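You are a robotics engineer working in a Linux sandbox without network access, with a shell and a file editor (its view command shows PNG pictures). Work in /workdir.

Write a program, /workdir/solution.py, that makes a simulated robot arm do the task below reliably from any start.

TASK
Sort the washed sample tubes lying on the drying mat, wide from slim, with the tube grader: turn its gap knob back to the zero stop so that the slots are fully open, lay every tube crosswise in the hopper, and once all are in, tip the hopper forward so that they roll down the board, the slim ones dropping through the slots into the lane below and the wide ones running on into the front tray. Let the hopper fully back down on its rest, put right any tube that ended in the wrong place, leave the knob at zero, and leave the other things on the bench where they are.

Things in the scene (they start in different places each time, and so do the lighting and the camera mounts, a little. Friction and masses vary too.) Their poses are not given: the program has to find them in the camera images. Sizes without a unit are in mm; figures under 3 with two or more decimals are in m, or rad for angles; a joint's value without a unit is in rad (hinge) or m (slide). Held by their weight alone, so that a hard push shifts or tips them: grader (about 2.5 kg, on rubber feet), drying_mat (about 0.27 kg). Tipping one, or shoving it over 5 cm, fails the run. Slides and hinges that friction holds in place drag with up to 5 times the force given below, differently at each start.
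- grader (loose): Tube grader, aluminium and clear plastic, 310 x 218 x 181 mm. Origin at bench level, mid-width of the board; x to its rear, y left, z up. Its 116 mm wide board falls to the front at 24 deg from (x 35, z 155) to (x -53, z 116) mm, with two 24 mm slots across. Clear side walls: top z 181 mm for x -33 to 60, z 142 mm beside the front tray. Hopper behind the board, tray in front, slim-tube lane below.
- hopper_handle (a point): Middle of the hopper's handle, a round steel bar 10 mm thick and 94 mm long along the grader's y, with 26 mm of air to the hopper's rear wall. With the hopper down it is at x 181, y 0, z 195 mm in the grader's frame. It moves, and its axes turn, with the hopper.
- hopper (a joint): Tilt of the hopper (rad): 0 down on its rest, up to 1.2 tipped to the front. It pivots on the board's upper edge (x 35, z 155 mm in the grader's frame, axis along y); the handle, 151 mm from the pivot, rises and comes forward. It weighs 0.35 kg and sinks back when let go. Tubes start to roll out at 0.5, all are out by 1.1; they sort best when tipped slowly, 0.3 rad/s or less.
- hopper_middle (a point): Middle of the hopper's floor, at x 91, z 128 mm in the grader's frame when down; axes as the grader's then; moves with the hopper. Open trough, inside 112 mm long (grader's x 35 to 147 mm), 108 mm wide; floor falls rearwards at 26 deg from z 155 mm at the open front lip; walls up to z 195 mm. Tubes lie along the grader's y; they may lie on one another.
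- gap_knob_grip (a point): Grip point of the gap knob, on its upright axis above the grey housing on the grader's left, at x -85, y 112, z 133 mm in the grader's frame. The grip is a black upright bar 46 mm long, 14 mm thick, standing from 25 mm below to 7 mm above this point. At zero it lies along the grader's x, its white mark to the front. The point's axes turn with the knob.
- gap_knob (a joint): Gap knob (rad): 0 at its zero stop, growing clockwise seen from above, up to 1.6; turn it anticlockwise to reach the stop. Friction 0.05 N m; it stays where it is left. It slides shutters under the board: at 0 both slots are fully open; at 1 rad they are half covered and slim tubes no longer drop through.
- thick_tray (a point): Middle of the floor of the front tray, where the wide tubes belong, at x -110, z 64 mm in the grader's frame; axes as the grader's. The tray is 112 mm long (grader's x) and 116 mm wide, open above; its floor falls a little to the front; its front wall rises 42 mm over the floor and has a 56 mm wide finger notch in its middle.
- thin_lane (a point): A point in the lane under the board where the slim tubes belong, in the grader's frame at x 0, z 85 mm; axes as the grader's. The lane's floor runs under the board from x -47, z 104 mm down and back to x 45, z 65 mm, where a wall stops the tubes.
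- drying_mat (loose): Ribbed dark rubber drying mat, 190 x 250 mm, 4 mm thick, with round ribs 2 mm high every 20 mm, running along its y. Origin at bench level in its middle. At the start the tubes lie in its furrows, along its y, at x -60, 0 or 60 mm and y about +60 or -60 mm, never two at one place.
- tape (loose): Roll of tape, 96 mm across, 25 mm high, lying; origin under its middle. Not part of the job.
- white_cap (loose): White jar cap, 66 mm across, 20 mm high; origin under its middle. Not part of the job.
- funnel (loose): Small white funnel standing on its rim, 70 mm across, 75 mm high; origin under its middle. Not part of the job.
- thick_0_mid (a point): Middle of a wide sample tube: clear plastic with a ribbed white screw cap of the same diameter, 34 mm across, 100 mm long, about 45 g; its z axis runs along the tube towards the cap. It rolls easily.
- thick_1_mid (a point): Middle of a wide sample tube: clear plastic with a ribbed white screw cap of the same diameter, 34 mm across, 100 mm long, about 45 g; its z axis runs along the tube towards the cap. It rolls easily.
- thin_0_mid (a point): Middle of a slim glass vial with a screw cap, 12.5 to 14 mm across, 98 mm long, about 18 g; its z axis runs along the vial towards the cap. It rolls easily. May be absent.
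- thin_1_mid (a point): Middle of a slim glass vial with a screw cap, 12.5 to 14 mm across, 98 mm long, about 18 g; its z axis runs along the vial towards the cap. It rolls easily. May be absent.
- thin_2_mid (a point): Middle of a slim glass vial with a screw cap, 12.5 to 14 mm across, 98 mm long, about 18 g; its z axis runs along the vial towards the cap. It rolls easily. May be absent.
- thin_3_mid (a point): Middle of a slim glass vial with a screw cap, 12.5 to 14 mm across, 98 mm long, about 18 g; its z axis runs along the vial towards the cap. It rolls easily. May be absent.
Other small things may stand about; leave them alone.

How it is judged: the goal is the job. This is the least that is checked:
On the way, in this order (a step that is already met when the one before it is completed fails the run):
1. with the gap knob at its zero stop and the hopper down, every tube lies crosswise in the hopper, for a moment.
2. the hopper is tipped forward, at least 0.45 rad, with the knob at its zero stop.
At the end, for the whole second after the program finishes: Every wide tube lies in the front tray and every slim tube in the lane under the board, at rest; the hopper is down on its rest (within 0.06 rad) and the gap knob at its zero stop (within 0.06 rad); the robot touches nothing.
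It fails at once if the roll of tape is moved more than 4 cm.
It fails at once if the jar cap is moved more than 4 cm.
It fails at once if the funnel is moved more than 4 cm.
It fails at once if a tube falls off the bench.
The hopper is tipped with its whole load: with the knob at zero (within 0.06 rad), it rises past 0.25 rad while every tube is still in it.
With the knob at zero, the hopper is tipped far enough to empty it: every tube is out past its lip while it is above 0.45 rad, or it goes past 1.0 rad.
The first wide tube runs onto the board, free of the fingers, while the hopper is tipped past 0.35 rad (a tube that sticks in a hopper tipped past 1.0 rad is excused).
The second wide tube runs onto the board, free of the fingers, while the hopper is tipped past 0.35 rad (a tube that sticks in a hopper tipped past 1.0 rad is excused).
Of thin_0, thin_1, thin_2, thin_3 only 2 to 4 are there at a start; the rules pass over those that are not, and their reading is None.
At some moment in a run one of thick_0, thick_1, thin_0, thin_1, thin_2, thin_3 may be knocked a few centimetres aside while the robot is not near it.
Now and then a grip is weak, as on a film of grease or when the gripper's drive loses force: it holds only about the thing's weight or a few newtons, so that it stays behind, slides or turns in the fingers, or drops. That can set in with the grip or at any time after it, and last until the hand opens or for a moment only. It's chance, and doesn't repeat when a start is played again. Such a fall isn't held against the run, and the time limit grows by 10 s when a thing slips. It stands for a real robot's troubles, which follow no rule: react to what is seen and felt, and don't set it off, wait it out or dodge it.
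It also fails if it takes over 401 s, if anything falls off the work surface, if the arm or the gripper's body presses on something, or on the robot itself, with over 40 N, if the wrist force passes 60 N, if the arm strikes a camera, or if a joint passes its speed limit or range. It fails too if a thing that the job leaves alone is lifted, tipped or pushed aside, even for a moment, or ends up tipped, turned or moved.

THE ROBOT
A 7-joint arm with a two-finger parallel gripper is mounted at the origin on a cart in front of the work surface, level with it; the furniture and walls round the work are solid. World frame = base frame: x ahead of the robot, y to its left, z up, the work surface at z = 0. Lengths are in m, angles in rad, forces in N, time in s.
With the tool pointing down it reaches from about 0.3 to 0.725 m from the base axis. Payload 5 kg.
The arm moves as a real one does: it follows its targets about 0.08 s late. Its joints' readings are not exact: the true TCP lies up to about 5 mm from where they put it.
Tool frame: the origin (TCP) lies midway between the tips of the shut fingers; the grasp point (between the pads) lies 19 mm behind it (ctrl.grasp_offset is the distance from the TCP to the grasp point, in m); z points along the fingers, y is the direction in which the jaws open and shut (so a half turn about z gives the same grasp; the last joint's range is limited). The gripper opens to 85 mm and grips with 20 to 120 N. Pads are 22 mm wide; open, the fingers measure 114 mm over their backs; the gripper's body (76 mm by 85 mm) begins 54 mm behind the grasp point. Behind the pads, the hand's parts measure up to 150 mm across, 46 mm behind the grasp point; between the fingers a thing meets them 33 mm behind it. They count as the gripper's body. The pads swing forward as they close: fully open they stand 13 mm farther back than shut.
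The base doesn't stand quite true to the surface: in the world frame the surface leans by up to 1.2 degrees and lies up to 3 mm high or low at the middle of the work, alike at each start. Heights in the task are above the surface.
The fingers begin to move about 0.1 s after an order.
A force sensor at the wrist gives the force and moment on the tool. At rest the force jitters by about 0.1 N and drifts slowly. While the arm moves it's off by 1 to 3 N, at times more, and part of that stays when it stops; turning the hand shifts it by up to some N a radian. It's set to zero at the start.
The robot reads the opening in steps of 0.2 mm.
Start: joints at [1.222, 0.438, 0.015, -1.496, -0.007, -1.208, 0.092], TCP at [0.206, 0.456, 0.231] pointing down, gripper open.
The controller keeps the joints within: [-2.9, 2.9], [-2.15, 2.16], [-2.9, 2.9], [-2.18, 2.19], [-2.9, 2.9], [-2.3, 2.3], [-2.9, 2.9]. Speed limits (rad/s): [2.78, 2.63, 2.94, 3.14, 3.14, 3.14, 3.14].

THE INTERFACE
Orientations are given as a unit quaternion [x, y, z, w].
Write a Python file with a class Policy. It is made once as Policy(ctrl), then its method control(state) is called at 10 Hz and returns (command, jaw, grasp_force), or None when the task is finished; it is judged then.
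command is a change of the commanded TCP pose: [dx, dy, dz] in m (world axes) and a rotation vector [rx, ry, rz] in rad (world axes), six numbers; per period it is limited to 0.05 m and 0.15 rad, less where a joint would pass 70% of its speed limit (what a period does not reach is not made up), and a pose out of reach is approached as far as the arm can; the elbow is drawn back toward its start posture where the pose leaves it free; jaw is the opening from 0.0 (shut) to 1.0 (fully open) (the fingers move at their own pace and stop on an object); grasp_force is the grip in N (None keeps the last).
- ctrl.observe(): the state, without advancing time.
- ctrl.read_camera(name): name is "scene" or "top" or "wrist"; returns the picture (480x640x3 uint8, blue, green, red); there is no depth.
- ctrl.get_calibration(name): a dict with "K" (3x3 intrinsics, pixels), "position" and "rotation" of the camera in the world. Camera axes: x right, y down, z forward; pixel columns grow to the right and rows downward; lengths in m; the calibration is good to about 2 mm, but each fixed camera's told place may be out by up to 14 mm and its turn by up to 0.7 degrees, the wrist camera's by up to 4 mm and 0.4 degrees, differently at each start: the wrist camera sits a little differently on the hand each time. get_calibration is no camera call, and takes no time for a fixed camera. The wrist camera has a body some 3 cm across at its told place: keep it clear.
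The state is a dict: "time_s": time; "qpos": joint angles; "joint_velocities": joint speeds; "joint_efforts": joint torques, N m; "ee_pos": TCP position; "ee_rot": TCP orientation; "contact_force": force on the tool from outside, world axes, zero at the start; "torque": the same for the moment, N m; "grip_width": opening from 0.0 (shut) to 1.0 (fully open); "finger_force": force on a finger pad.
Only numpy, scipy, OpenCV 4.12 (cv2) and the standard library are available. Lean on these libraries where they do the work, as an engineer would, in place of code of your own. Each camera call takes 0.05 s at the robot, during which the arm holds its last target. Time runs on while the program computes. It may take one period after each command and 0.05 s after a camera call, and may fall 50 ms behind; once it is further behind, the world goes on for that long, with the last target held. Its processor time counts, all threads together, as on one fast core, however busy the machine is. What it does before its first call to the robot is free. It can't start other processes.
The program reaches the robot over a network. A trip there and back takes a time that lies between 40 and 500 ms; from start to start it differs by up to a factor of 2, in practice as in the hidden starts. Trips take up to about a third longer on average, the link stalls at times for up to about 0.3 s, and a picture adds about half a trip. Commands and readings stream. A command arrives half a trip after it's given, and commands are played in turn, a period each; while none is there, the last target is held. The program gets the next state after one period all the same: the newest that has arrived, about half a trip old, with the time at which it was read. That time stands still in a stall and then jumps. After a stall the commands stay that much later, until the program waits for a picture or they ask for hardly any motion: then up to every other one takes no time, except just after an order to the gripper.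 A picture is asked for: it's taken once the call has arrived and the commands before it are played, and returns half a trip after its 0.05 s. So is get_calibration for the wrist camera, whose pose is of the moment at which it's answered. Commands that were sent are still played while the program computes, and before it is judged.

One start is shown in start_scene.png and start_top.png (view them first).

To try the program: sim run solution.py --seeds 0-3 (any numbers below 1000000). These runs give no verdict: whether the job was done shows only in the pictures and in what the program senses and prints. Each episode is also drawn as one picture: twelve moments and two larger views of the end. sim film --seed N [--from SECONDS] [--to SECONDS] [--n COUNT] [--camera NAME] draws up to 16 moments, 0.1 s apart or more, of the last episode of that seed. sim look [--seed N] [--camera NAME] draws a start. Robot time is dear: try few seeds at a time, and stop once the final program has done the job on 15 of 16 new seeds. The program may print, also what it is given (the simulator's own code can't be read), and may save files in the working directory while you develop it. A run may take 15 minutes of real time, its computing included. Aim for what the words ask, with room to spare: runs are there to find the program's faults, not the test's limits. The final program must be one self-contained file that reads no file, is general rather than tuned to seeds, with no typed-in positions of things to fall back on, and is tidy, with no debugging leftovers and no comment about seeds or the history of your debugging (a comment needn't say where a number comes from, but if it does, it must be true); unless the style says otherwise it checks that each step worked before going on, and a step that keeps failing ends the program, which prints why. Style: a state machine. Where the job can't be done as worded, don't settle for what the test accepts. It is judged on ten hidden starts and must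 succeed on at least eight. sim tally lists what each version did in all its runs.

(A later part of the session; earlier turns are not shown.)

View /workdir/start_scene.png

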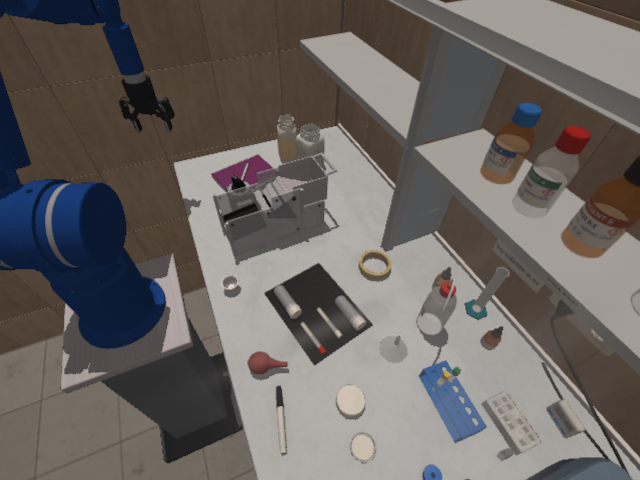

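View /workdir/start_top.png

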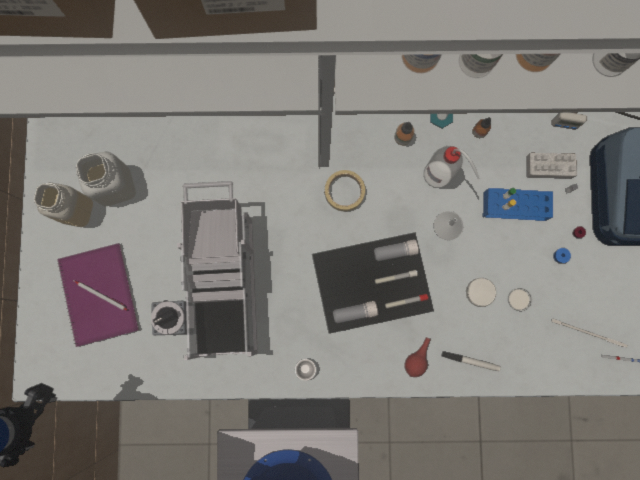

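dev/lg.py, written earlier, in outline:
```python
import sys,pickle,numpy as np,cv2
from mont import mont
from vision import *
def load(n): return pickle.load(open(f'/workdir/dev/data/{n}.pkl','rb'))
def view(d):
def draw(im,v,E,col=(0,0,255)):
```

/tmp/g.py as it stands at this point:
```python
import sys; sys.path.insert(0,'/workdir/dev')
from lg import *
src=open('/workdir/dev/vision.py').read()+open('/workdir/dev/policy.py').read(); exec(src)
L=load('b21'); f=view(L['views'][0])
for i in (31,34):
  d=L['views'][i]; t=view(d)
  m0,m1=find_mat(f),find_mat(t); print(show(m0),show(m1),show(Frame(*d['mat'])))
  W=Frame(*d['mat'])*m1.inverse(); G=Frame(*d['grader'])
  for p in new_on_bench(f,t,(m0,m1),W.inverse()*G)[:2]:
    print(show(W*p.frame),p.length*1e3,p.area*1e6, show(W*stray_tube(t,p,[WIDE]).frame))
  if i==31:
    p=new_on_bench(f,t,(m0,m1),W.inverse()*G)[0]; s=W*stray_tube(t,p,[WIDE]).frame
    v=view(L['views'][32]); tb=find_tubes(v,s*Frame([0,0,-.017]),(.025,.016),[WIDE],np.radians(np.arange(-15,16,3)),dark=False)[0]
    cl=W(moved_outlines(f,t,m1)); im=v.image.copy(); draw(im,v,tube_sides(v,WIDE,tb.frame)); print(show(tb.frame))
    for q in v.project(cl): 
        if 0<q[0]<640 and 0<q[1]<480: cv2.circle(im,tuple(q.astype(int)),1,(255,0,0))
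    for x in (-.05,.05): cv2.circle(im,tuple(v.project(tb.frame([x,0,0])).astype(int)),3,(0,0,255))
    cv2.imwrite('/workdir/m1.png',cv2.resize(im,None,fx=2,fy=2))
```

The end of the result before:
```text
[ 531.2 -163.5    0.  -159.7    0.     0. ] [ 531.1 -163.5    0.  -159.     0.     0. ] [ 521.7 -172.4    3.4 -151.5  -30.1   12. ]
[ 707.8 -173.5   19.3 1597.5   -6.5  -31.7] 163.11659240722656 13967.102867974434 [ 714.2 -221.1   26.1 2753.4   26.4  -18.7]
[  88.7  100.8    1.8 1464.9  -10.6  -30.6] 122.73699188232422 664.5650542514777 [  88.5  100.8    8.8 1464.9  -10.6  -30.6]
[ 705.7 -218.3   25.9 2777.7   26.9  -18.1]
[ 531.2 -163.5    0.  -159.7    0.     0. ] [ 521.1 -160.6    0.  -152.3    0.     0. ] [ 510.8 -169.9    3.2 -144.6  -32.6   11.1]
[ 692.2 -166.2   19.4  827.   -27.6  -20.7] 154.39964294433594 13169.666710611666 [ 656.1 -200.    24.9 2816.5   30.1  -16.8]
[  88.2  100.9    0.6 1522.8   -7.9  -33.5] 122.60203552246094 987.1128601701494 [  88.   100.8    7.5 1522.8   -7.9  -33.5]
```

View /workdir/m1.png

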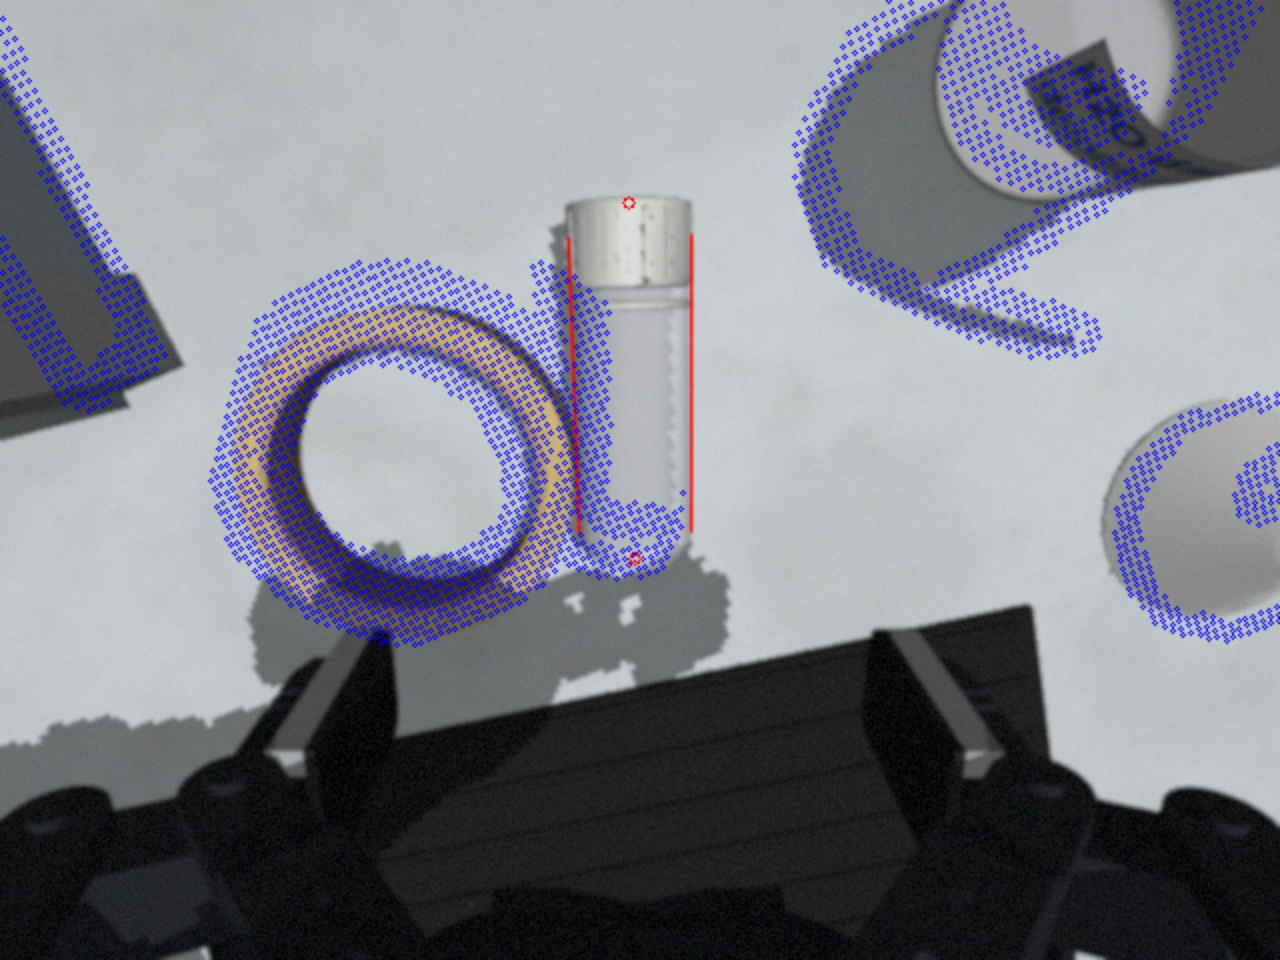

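```bash
cd /workdir/dev; cat vision.py policy.py tail.py > run.py; cat run.py trayrun.py > run2.py; cd ..; (sim run dev/run2.py --seeds 22 > /tmp/o2.txt 2>&1 &) ; sim run dev/run.py --seeds 21,24,25 | grep -v -e overhang -e ' mat \['; while pgrep -f "sim run" >/dev/null; do sleep 5; done; grep -v -e ' aim ' -e overhang /tmp/o2.txt
```

```text
seed 21: ran (303.96 s, 9.28 s of it while the program computed)
  peaks (forces smoothed over 0.04 s; joint_speed as a share of its limit): {'wrist_N': 15.83, 'joint_speed': 0.38}
  printed:
       0.2 s  2 wide and 4 slim tubes
      11.6 s  knob at 0.62 rad
      11.6 s  TURN_KNOB
    log 550dbb34
      23.9 s  knob at 0.01 rad
      29.0 s  track [ 0.31 -0.42  0.  ] 4 0.69
      35.4 s  aim [-1.24  1.19 -0.  ] [ 0.  0.  7. 45.  6. 32.]
      53.8 s  tray fill -1 hopper [(3602, 99, 0.01)]
      60.5 s  aim [-2.01  0.52 -0.  ] [ 0.   0.   3.8 29.   8.5 11. ]
      78.2 s  tray fill -1 hopper [(1406, 96, 0.01), (80, 20, 0.06), (15, 4, 1.56)]
      84.6 s  aim [-0.25  0.06 -0.  ] [ 0.   0.   3.8 29.   8.5 11. ]
     102.5 s  tray fill -2 hopper [(1318, 97, 0.05)]
     109.3 s  aim [-3.  -0.1  0. ] [ 0.   0.   3.8 29.   8.5 11. ]
     127.4 s  tray fill -1 hopper [(1190, 98, 0.04)]
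     133.9 s  aim [-4.25 -0.04 -0.  ] [ 0.   0.   3.8 29.   8.5 11. ]
     151.4 s  tray fill -2 hopper [(1201, 99, 0.01), (18, 5, 0.08)]
     154.8 s  SEARCH_BENCH
     168.6 s  aim [-8.   -0.23  0.  ] [ 0.   -1.25  7.   38.5  -1.75 32.  ]
     168.6 s  SLIDE_TUBE
     168.6 s  slide [69.  0.  8.  0.] True
     183.8 s  SEARCH_BENCH
     197.9 s  aim [-3.    1.05  0.  ] [ 0.   -1.25  7.   38.5  -1.71 32.  ]
     197.9 s  SLIDE_TUBE
     197.9 s  slide [69. -3. 16. -3.] True
     212.5 s  SEARCH_BENCH
     229.7 s  SEARCH_BENCH
     242.6 s  aim [-11.47  17.     0.  ] [ 0.    0.    7.   36.   -1.42 32.  ]
     242.6 s  SLIDE_TUBE
     242.6 s  slide [-69.   0.   8.   0.] True
     260.2 s  SEARCH_BENCH
     273.6 s  aim [-21.54   9.92   0.  ] [-8.    0.    7.   36.   -1.05 32.  ]
     297.7 s  the tube was not gripped
     301.9 s  SEARCH_BENCH
     301.9 s  giving up in SEARCH_BENCH: could not fetch a tube from the bench in 5 tries
    log 550dbb34
seed 24: ran (233.62 s, 5.92 s of it while the program computed)
  peaks (forces smoothed over 0.04 s; joint_speed as a share of its limit): {'wrist_N': 19.59, 'joint_speed': 0.39}
  printed:
       0.2 s  2 wide and 2 slim tubes
      10.0 s  knob at 0.82 rad
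      10.0 s  TURN_KNOB
    log 9dce2497
      22.0 s  knob at 0.02 rad
      26.3 s  track [0.21 1.42 0.  ] -7 0.61
      32.0 s  aim [-1.01  1.11  0.  ] [ 0.  0.  7. 45.  6. 32.]
      49.9 s  tray fill -2 hopper [(3793, 100, 0.01)]
      55.7 s  aim [-1.01 -1.31  0.  ] [ 0.   0.   3.8 29.   8.5 11. ]
      72.2 s  tray fill -2 hopper [(1467, 98, 0.01)]
      78.2 s  aim [-0.74 -0.39  0.  ] [ 0.   0.   3.8 29.   8.5 11. ]
      95.1 s  tray fill -2 hopper [(1374, 101, 0.12)]
      98.0 s  SEARCH_BENCH
     110.6 s  aim [0.49 1.85 0.  ] [ 0.    1.25  7.   38.5  -1.54 32.  ]
     110.6 s  SLIDE_TUBE
     110.6 s  slide [69.  0. 16.  0.] True
     123.0 s  SEARCH_BENCH
     136.9 s  aim [-23.28   4.76  -0.  ] [-24.   0.   7.  45.   6.  32.]
     143.5 s  CHECK_GRIP
     154.6 s  the tube caught on the way down
     155.2 s  PUT_ON_MAT
     168.4 s  aim [ 0.75 -0.03 -0.  ] [ 0.  0.  7. 45.  6. 32.]
     199.8 s  tray fill -2 hopper [(4016, 106, 0.01)]
     202.6 s  TIP_HOPPER
     226.2 s  give [-1.29  1.51 -0.35] tilt 0.023
     227.3 s  INSPECT
     229.6 s  track [0.26 0.64 0.  ] 3 0.54
     229.6 s  tray fill 58 hopper [(59, 13, 1.48)]
     232.1 s  tray 66.0 0.007
     232.1 s  done: the tubes are sorted
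    log 9dce2497
seed 25: ran (174.83 s, 5.02 s of it while the program computed)
  peaks (forces smoothed over 0.04 s; joint_speed as a share of its limit): {'wrist_N': 20.35, 'joint_speed': 0.39}
  printed:
       0.1 s  2 wide and 3 slim tubes
       9.8 s  knob at 0.64 rad
       9.8 s  TURN_KNOB
    log d3036446
      21.3 s  knob at -0.00 rad
      25.6 s  track [2.25 2.03 0.  ] 2 0.69
      31.4 s  aim [-0.25 -0.   -0.  ] [ 0.  0.  7. 45.  6. 32.]
      49.4 s  tray fill -2 hopper [(2961, 98, 0.0)]
      55.5 s  aim [0.   0.07 0.  ] [ 0.  0.  7. 45.  6. 32.]
      72.7 s  tray fill -2 hopper [(4712, 105, 0.02)]
      78.6 s  aim [ 0.5   0.54 -0.  ] [ 0.   0.   3.8 29.   8.5 11. ]
      94.6 s  tray fill -2 hopper [(1762, 100, 0.02)]
     100.7 s  aim [-1.25 -0.58 -0.  ] [ 0.   0.   3.8 29.   8.5 11. ]
     116.7 s  tray fill -2 hopper [(1813, 101, 0.01)]
     122.5 s  aim [-1.    0.04 -0.  ] [ 0.   0.   3.8 29.   8.5 11. ]
     138.8 s  tray fill -2 hopper [(1938, 105, 0.03)]
     141.7 s  TIP_HOPPER
     165.3 s  give [-0.97  1.89 -0.27] tilt 0.023
     166.4 s  INSPECT
     168.8 s  track [1.35 0.24 0.  ] 5 0.70
     171.1 s  tray fill 60 hopper [(14, 4, 1.57)]
     173.2 s  tray 68.0 0.010
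     173.2 s  done: the tubes are sorted
    log d3036446
seed 21 drawn, picture: /workdir/pics/film_30_21.png
seed 24 drawn, picture: /workdir/pics/film_30_24.png
seed 25 drawn, picture: /workdir/pics/film_30_25.png
3 run
seed 22: ran (253.41 s, 4.94 s of it while the program computed)
  peaks (forces smoothed over 0.04 s; joint_speed as a share of its limit): {'wrist_N': 30.45, 'joint_speed': 0.47}
  printed:
       0.2 s  2 wide and 2 slim tubes
      10.3 s  knob at 1.08 rad
      10.3 s  TURN_KNOB
    log b5048e25
      23.1 s  knob at 0.02 rad
      27.7 s  track [ 0.19  0.45 -0.  ] -6 0.69
      30.7 s  mat [('slim', array([61., 59.])), ('slim', array([  1., -65.])), ('wide', array([-60.,  60.])), ('wide', array([-61., -64.]))]
      39.5 s  PUT_RIGHT
      53.7 s  mat [('slim', array([  1., -65.])), ('wide', array([-60.,  60.])), ('wide', array([-61., -64.]))]
      63.5 s  PUT_RIGHT
      77.0 s  mat [('slim', array([  1., -65.])), ('wide', array([-61., -64.]))]
      86.6 s  PUT_RIGHT
     100.8 s  mat [('slim', array([  1., -65.]))]
     100.8 s  INSPECT
     104.5 s  track [ 0.28 -0.3   0.  ] 1 0.58
     104.5 s  tray fill 66 hopper [(61, 15, 0.09), (14, 4, 1.56)]
     107.0 s  tray 75.0 0.062
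     107.0 s  the tray does not hold just the wide tubes
     107.0 s  CLEAR_TRAY
     108.5 s  tray 74.0 0.060 0.0
     142.3 s  PUT_RIGHT
     150.5 s  CLEAR_TRAY
     152.9 s  tray 67.0 0.009 21.0
     155.9 s  mat [('slim', array([  1., -65.]))]
     164.8 s  PUT_RIGHT
     179.6 s  mat []
     179.6 s  INSPECT
     183.1 s  track [-0.13  0.53 -0.  ] -1 0.65
     183.1 s  tray fill 74 hopper [(49, 12, 0.09)]
     185.7 s  tray 78.0 0.071
     185.7 s  the tray does not hold just the wide tubes
     185.7 s  CLEAR_TRAY
     187.2 s  tray 77.0 0.071 68.0
     205.3 s  the tube was not gripped
     205.3 s  CLEAR_TRAY
     209.1 s  tray 78.0 0.072 69.0
     227.4 s  the tube was not gripped
     227.4 s  CLEAR_TRAY
     231.1 s  tray 78.0 0.071 69.0
     248.2 s  the tube was not gripped
     248.2 s  CLEAR_TRAY
     251.8 s  tray 78.0 0.070 69.0
     251.8 s  giving up in CLEAR_TRAY: could not take a tube out of the tray in 3 tries
    log b5048e25
seed 22 drawn, picture: /workdir/pics/film_27_22.png
1 run
```

```bash
cd /workdir/dev; cp data/550dbb34.pkl data/c21.pkl; cp data/9dce2497.pkl data/a24.pkl; cp data/b5048e25.pkl data/tr2.pkl; cp data/d3036446.pkl data/a25.pkl; python3 lg.py c21 l | tail -c 500; python3 lg.py a24 l | tail -c 500; python3 lg.py a24 t 145 156 4; python3 lg.py tr2 t 192 204 4; python3 - <<'E'
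from lg import *
ims=[]
for n,t0 in (('c21',160),('a24',105)):
    for d in load(n)['views']:
        if d['t']>t0 and d['state'] in ('AIM','CHECK_GRIP','LOAD_TUBE'):
            im=d['image'].copy(); cv2.putText(im,f"{n} {d['t']:.0f} {d['state']}",(5,20),0,.6,(0,0,255),2); ims.append(im)
mont(ims[:12],'/workdir/m1.png',3)
E
```

View /workdir/m1.png

```text
, (25, 131, 'CHOOSE_TUBE'), (26, 134, 'AIM'), (27, 139, 'TAKE_TUBE'), (28, 144, 'LOAD_TUBE'), (29, 151, 'CHECK_LOAD'), (30, 155, 'CHOOSE_TUBE'), (31, 160, 'SEARCH_BENCH'), (32, 169, 'AIM'), (33, 184, 'CHOOSE_TUBE'), (34, 190, 'SEARCH_BENCH'), (35, 198, 'AIM'), (36, 213, 'CHOOSE_TUBE'), (37, 218, 'SEARCH_BENCH'), (38, 226, 'AIM'), (39, 230, 'CHOOSE_TUBE'), (40, 235, 'SEARCH_BENCH'), (41, 243, 'AIM'), (42, 260, 'CHOOSE_TUBE'), (43, 266, 'SEARCH_BENCH'), (44, 274, 'AIM'), (45, 302, 'CHOOSE_TUBE')]
CK_LOAD'), (15, 75, 'CHOOSE_TUBE'), (16, 78, 'AIM'), (17, 83, 'TAKE_TUBE'), (18, 88, 'LOAD_TUBE'), (19, 95, 'CHECK_LOAD'), (20, 98, 'CHOOSE_TUBE'), (21, 103, 'SEARCH_BENCH'), (22, 111, 'AIM'), (23, 123, 'CHOOSE_TUBE'), (24, 129, 'SEARCH_BENCH'), (25, 137, 'AIM'), (26, 146, 'CHECK_GRIP'), (27, 150, 'LOAD_TUBE'), (28, 166, 'CHOOSE_TUBE'), (29, 168, 'AIM'), (30, 187, 'TAKE_TUBE'), (31, 193, 'LOAD_TUBE'), (32, 200, 'CHECK_LOAD'), (33, 203, 'CHOOSE_TUBE'), (34, 230, 'INSPECT'), (35, 232, 'INSPECT')]
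145.0 [ 512.4 -220.2  164.7] err [ 1.4 -3.1 88.4] yaw 1.41 lean 0.00 F [ 0.6 -1.1 -2. ] T [-0.2  0.1 -0.1] w [32.1 44.1]
145.4 [ 512.6 -217.7   83.7] err [ 1.5 -0.8 21.2] yaw 1.41 lean 0.00 F [-0.   0.  -0.2] T [-0.1 -0.  -0.1] w [32.1 44.1]
145.8 [ 512.  -216.8   64.7] err [0.9 0.1 2.2] yaw 1.41 lean 0.00 F [-0.2 -0.1  0.1] T [-0.2 -0.1  0. ] w [32.1 44.1]
146.7 [ 510.3 -216.2   62.6] err [-4.1 -9.5 -8.8] yaw 1.42 lean 0.00 F [-0.4  0.2 -0.5] T [-0.3  0.1 -0.1] w [32.1 44.1]
147.1 [ 513.4 -203.8   68.7] err [-19.9 -58.1 -55.8] yaw 1.47 lean 0.00 F [-1.5 -1.2 -1. ] T [-0.4  0.3 -0. ] w [32.1 44.1]
147.4 [ 533.8 -145.2  129. ] err [-21.9 -70.7 -57.6] yaw 1.52 lean 0.00 F [-0.8 -0.5 -1.2] T [-0.4 -0.  -0.1] w [32.1 44.1]
147.9 [558.4 -64.9 197.1] err [-13.9 -68.  -36.9] yaw 1.57 lean 0.00 F [ 0.2  0.5 -0.3] T [-0.1 -0.  -0.2] w [32.1 44.1]
148.2 [572.7   0.3 235.7] err [  6.7 -87.2   0.2] yaw 1.57 lean 0.00 F [-1.4  0.8 -0.5] T [-0.1 -0.2 -0.2] w [32.1 44.1]
148.7 [564.3  96.9 238.1] err [ 10.3 -11.1  10. ] yaw 1.57 lean 0.00 F [ 1.4  1.8 -0.3] T [ 0.3 -0.3 -0.1] w [32.1 44.1]
149.0 [554.5 107.9 229.9] err [ 0.5 -0.2  1.8] yaw 1.57 lean 0.00 F [-0.3 -0.1 -0.4] T [ 0.   0.2 -0. ] w [32.1 44.1]
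149.5 [553.6 108.1 230. ] err [-0.4 -0.   1.9] yaw 1.57 lean 0.00 F [-0.   0.3 -0.5] T [-0.1 -0.1 -0.1] w [32.1 44.1]
149.9 [553.6 108.2 228.7] err [-0.3  0.2  0.6] yaw 1.57 lean 0.00 F [-0.1  0.1 -0.2] T [-0.2 -0.1 -0.1] w [32.1 44.1]
150.8 [554.2 108.4 228.6] err [0.4 0.3 3.4] yaw 1.57 lean 0.00 F [-0.4  0.4 -0.3] T [-0.1  0.  -0.1] w [32.1 44.1]
151.1 [556.3 108.9 226.4] err [2.7 0.8 6.9] yaw 1.57 lean 0.00 F [0.2 0.1 0.1] T [-0.1 -0.  -0. ] w [32.1 44.1]
151.5 [554.1 108.5 220.2] err [0.6 0.3 6. ] yaw 1.57 lean 0.00 F [-0.7  0.1 -0.4] T [-0.2  0.2 -0.1] w [32.1 44.1]
151.9 [553.9 108.6 212.6] err [ 0.4  0.1 13.9] yaw 1.57 lean 0.00 F [-0.1  0.4 -0.6] T [ 0.1 -0.  -0. ] w [32.1 44.1]
152.3 [553.6 108.9 197.4] err [ 0.1  0.  14.3] yaw 1.57 lean 0.00 F [ 0.1 -0.3 -0.9] T [-0.1 -0.1 -0. ] w [32.1 44.1]
152.7 [553.8 109.2 183.1] err [ 0.3  0.1 15.5] yaw 1.57 lean 0.00 F [-1.   0.3 -0.1] T [-0.   0.  -0.1] w [32.1 44.1]
153.2 [553.7 109.5 166.4] err [0.2 0.2 6.7] yaw 1.57 lean 0.00 F [-0.7 -0.7 -0.4] T [-0.1 -0.1 -0. ] w [32.1 44.1]
153.5 [553.9 109.2 160.3] err [ 0.4  0.1 -9.2] yaw 1.57 lean 0.00 F [ 1.  -2.5  5.7] T [-1.7 -2.6 -1. ] w [32.1 44.7]
153.9 [550.4 108.3 165.3] err [ -3.1  -0.  -43.1] yaw 1.57 lean 0.00 F [-1.1  0.7 -0.6] T [-0.2  0.3 -0.2] w [32.1 44.1]
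154.3 [553.7 109.5 212.4] err [ 0.2  1.3 -5.7] yaw 1.57 lean 0.00 F [-0.3  0.5 -0.3] T [-0.1 -0.1 -0.2] w [32.1 44.1]
154.7 [553.8 108.8 219.1] err [ 0.3  0.6 -1.3] yaw 1.57 lean 0.00 F [-0.   0.3 -0.7] T [ 0.1 -0.  -0.1] w [32.1 44.1]
155.1 [552.5 108.3 220.1] err [ -1.    0.2 -32.6] yaw 1.57 lean 0.00 F [-0.4  1.1 -1.4] T [0.  0.  0.1] w [32.1 44.1]
155.5 [554.  109.7 251.1] err [ 2.4 15.3 -3.1] yaw 1.57 lean 0.00 F [-0.3  0.4  0.6] T [-0.1 -0.  -0.1] w [32.1 44.1]
155.9 [551.1  96.2 255. ] err [10.6 83.9  5.1] yaw 1.53 lean 0.00 F [-0.  -0.4  0.7] T [ 0.2 -0.  -0.1] w [32.1 44.1]
192.1 [324.4 113.1  95.5] err [-0.3 -0.2  1.2] yaw 1.62 lean 0.16 F [-0.2 -0.9  1.1] T [-0.2  1.3  0.1] w [38.1  0. ]
192.5 [324.5 114.5  95.3] err [-0.2  1.2  1.7] yaw 1.62 lean 0.16 F [ 0.1 -1.1  0.9] T [-0.2  1.2  0.2] w [38.1  0. ]
192.9 [325.1 114.6  95.3] err [0.3 1.3 2.5] yaw 1.62 lean 0.16 F [ 0.2 -1.   0.6] T [-0.1  1.3  0.2] w [38.1  0. ]
193.2 [325.  113.7  93.8] err [0.  0.3 1.7] yaw 1.62 lean 0.16 F [ 0.2 -0.6  0.5] T [-0.2  1.2  0.2] w [38.1  0. ]
193.7 [325.1 113.4  92.8] err [-0.  -0.   1.6] yaw 1.62 lean 0.16 F [ 0.2 -0.7  0.6] T [-0.3  1.1  0.1] w [38.1  0. ]
194.1 [325.  114.   91.9] err [-0.2  0.6  1.4] yaw 1.62 lean 0.16 F [ 0.3 -0.6  1.3] T [-0.2  1.3  0.1] w [38.1  0. ]
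194.5 [325.2 113.8  91.1] err [-0.1  0.3  1.4] yaw 1.62 lean 0.16 F [ 0.2 -0.7  1.1] T [-0.1  1.2  0.2] w [38.1  0. ]
194.9 [325.4 113.6  90.5] err [-0.1  0.1  1.5] yaw 1.62 lean 0.16 F [ 0.1 -0.6  0.9] T [-0.2  1.2  0.1] w [38.1  0. ]
195.3 [325.4 114.1  89.5] err [-0.2  0.6  1.4] yaw 1.62 lean 0.16 F [ 0.3 -0.4  0.6] T [-0.2  1.2  0.1] w [38.1  0. ]
195.7 [325.6 114.   88.9] err [-0.1  0.5  1.3] yaw 1.62 lean 0.16 F [ 0.  -0.8  0.6] T [-0.2  1.1  0. ] w [38.1  0. ]
196.1 [325.3 113.4  88. ] err [-0.5 -0.1  0.6] yaw 1.62 lean 0.16 F [-0.1 -0.6  0.4] T [-0.2  1.   0.1] w [38.1  0. ]
196.5 [325.8 113.4  88. ] err [-0.4 -0.1  1.2] yaw 1.62 lean 0.16 F [ 0.  -0.2  0.5] T [-0.2  1.2  0.2] w [38.1  0. ]
196.9 [325.4 113.3  87. ] err [-1.3 -0.3  0.9] yaw 1.62 lean 0.16 F [ 0.5 -0.5  0.3] T [-0.3  1.  -0.1] w [38.1  0. ]
197.2 [325.9 113.4  86.6] err [-1.3 -0.2  1.1] yaw 1.62 lean 0.16 F [ 0.1 -0.4  1.9] T [-0.1  1.  -0.1] w [38.1  0.5]
197.7 [326.1 113.3  85.8] err [-1.  -0.3 -1.3] yaw 1.62 lean 0.16 F [-4.  -0.   8.5] T [0.8 4.5 0.3] w [38.1  4.1]
198.1 [326.5 113.4  85.4] err [  3.    0.5 -16.4] yaw 1.62 lean 0.16 F [-10.8  -1.5  18.1] T [-1.8 12.2 -0.3] w [38.1  9.8]
198.5 [325.2 113.4 101.6] err [1.6 0.5 0.2] yaw 1.62 lean 0.16 F [ 0.2 -1.3  0.6] T [-0.5  1.1  0.2] w [38.1  0. ]
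198.9 [324.2 113.5 103. ] err [-0.2  0.4  7. ] yaw 1.62 lean 0.16 F [-0.  -0.5  0.8] T [-0.2  1.3  0.2] w [38.1  0. ]
199.3 [324.  113.2  98. ] err [-1.4  0.   7.7] yaw 1.62 lean 0.16 F [-0.1 -0.7  1.1] T [-0.2  1.   0.1] w [38.1  0. ]
199.7 [326.5 114.1  92.5] err [0.7 0.9 5. ] yaw 1.62 lean 0.16 F [ 0.  -1.1 -0. ] T [-0.3  1.2  0.3] w [38.1  0. ]
200.1 [326.3 113.7  88. ] err [0.5 0.4 0.6] yaw 1.62 lean 0.16 F [ 0.3 -0.6  0.6] T [-0.3  1.2  0.2] w [38.1  0. ]
200.5 [326.2 113.5  87.9] err [0.2 0.3 0.6] yaw 1.62 lean 0.16 F [ 0.2 -0.6  0.8] T [-0.2  1.3  0.1] w [38.1  0. ]
200.9 [326.2 113.6  87.9] err [-0.   0.3  1.3] yaw 1.62 lean 0.16 F [ 0.3 -0.6  0.9] T [-0.1  1.1  0.3] w [38.1  0. ]
201.3 [325.9 113.8  87.4] err [-0.6  0.4  1.6] yaw 1.62 lean 0.16 F [ 0.1 -0.6  0.5] T [-0.2  1.3  0.1] w [38.1  0. ]
201.7 [326.1 113.4  86.3] err [-0.7 -0.   1.2] yaw 1.62 lean 0.16 F [-1.7 -0.2  4.8] T [0.5 2.  0.3] w [38.1  1.9]
202.1 [326.3 113.3  85.7] err [  2.7   0.4 -16.4] yaw 1.62 lean 0.16 F [-5.4 -0.4 14.4] T [0.9 4.1 0.4] w [38.1  6.4]
202.5 [322.5 112.1  96.9] err [-1.1 -0.9 -5.2] yaw 1.62 lean 0.16 F [ 0.1 -0.4  0.5] T [-0.3  1.   0.1] w [38.1  0. ]
202.9 [323.8 113.1 103.2] err [-0.4  0.   5.3] yaw 1.62 lean 0.16 F [-0.1 -0.9  0.6] T [-0.2  1.1  0.1] w [38.1  0. ]
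203.2 [323.8 112.7 102.5] err [-1.4 -0.5 10.1] yaw 1.62 lean 0.16 F [-0.  -1.4  0.6] T [-0.4  0.9  0.1] w [38.1  0. ]
203.7 [325.9 114.   95.3] err [0.1 0.6 7. ] yaw 1.62 lean 0.16 F [-0.  -0.1  0.7] T [-0.2  1.1 -0. ] w [38.1  0. ]
```

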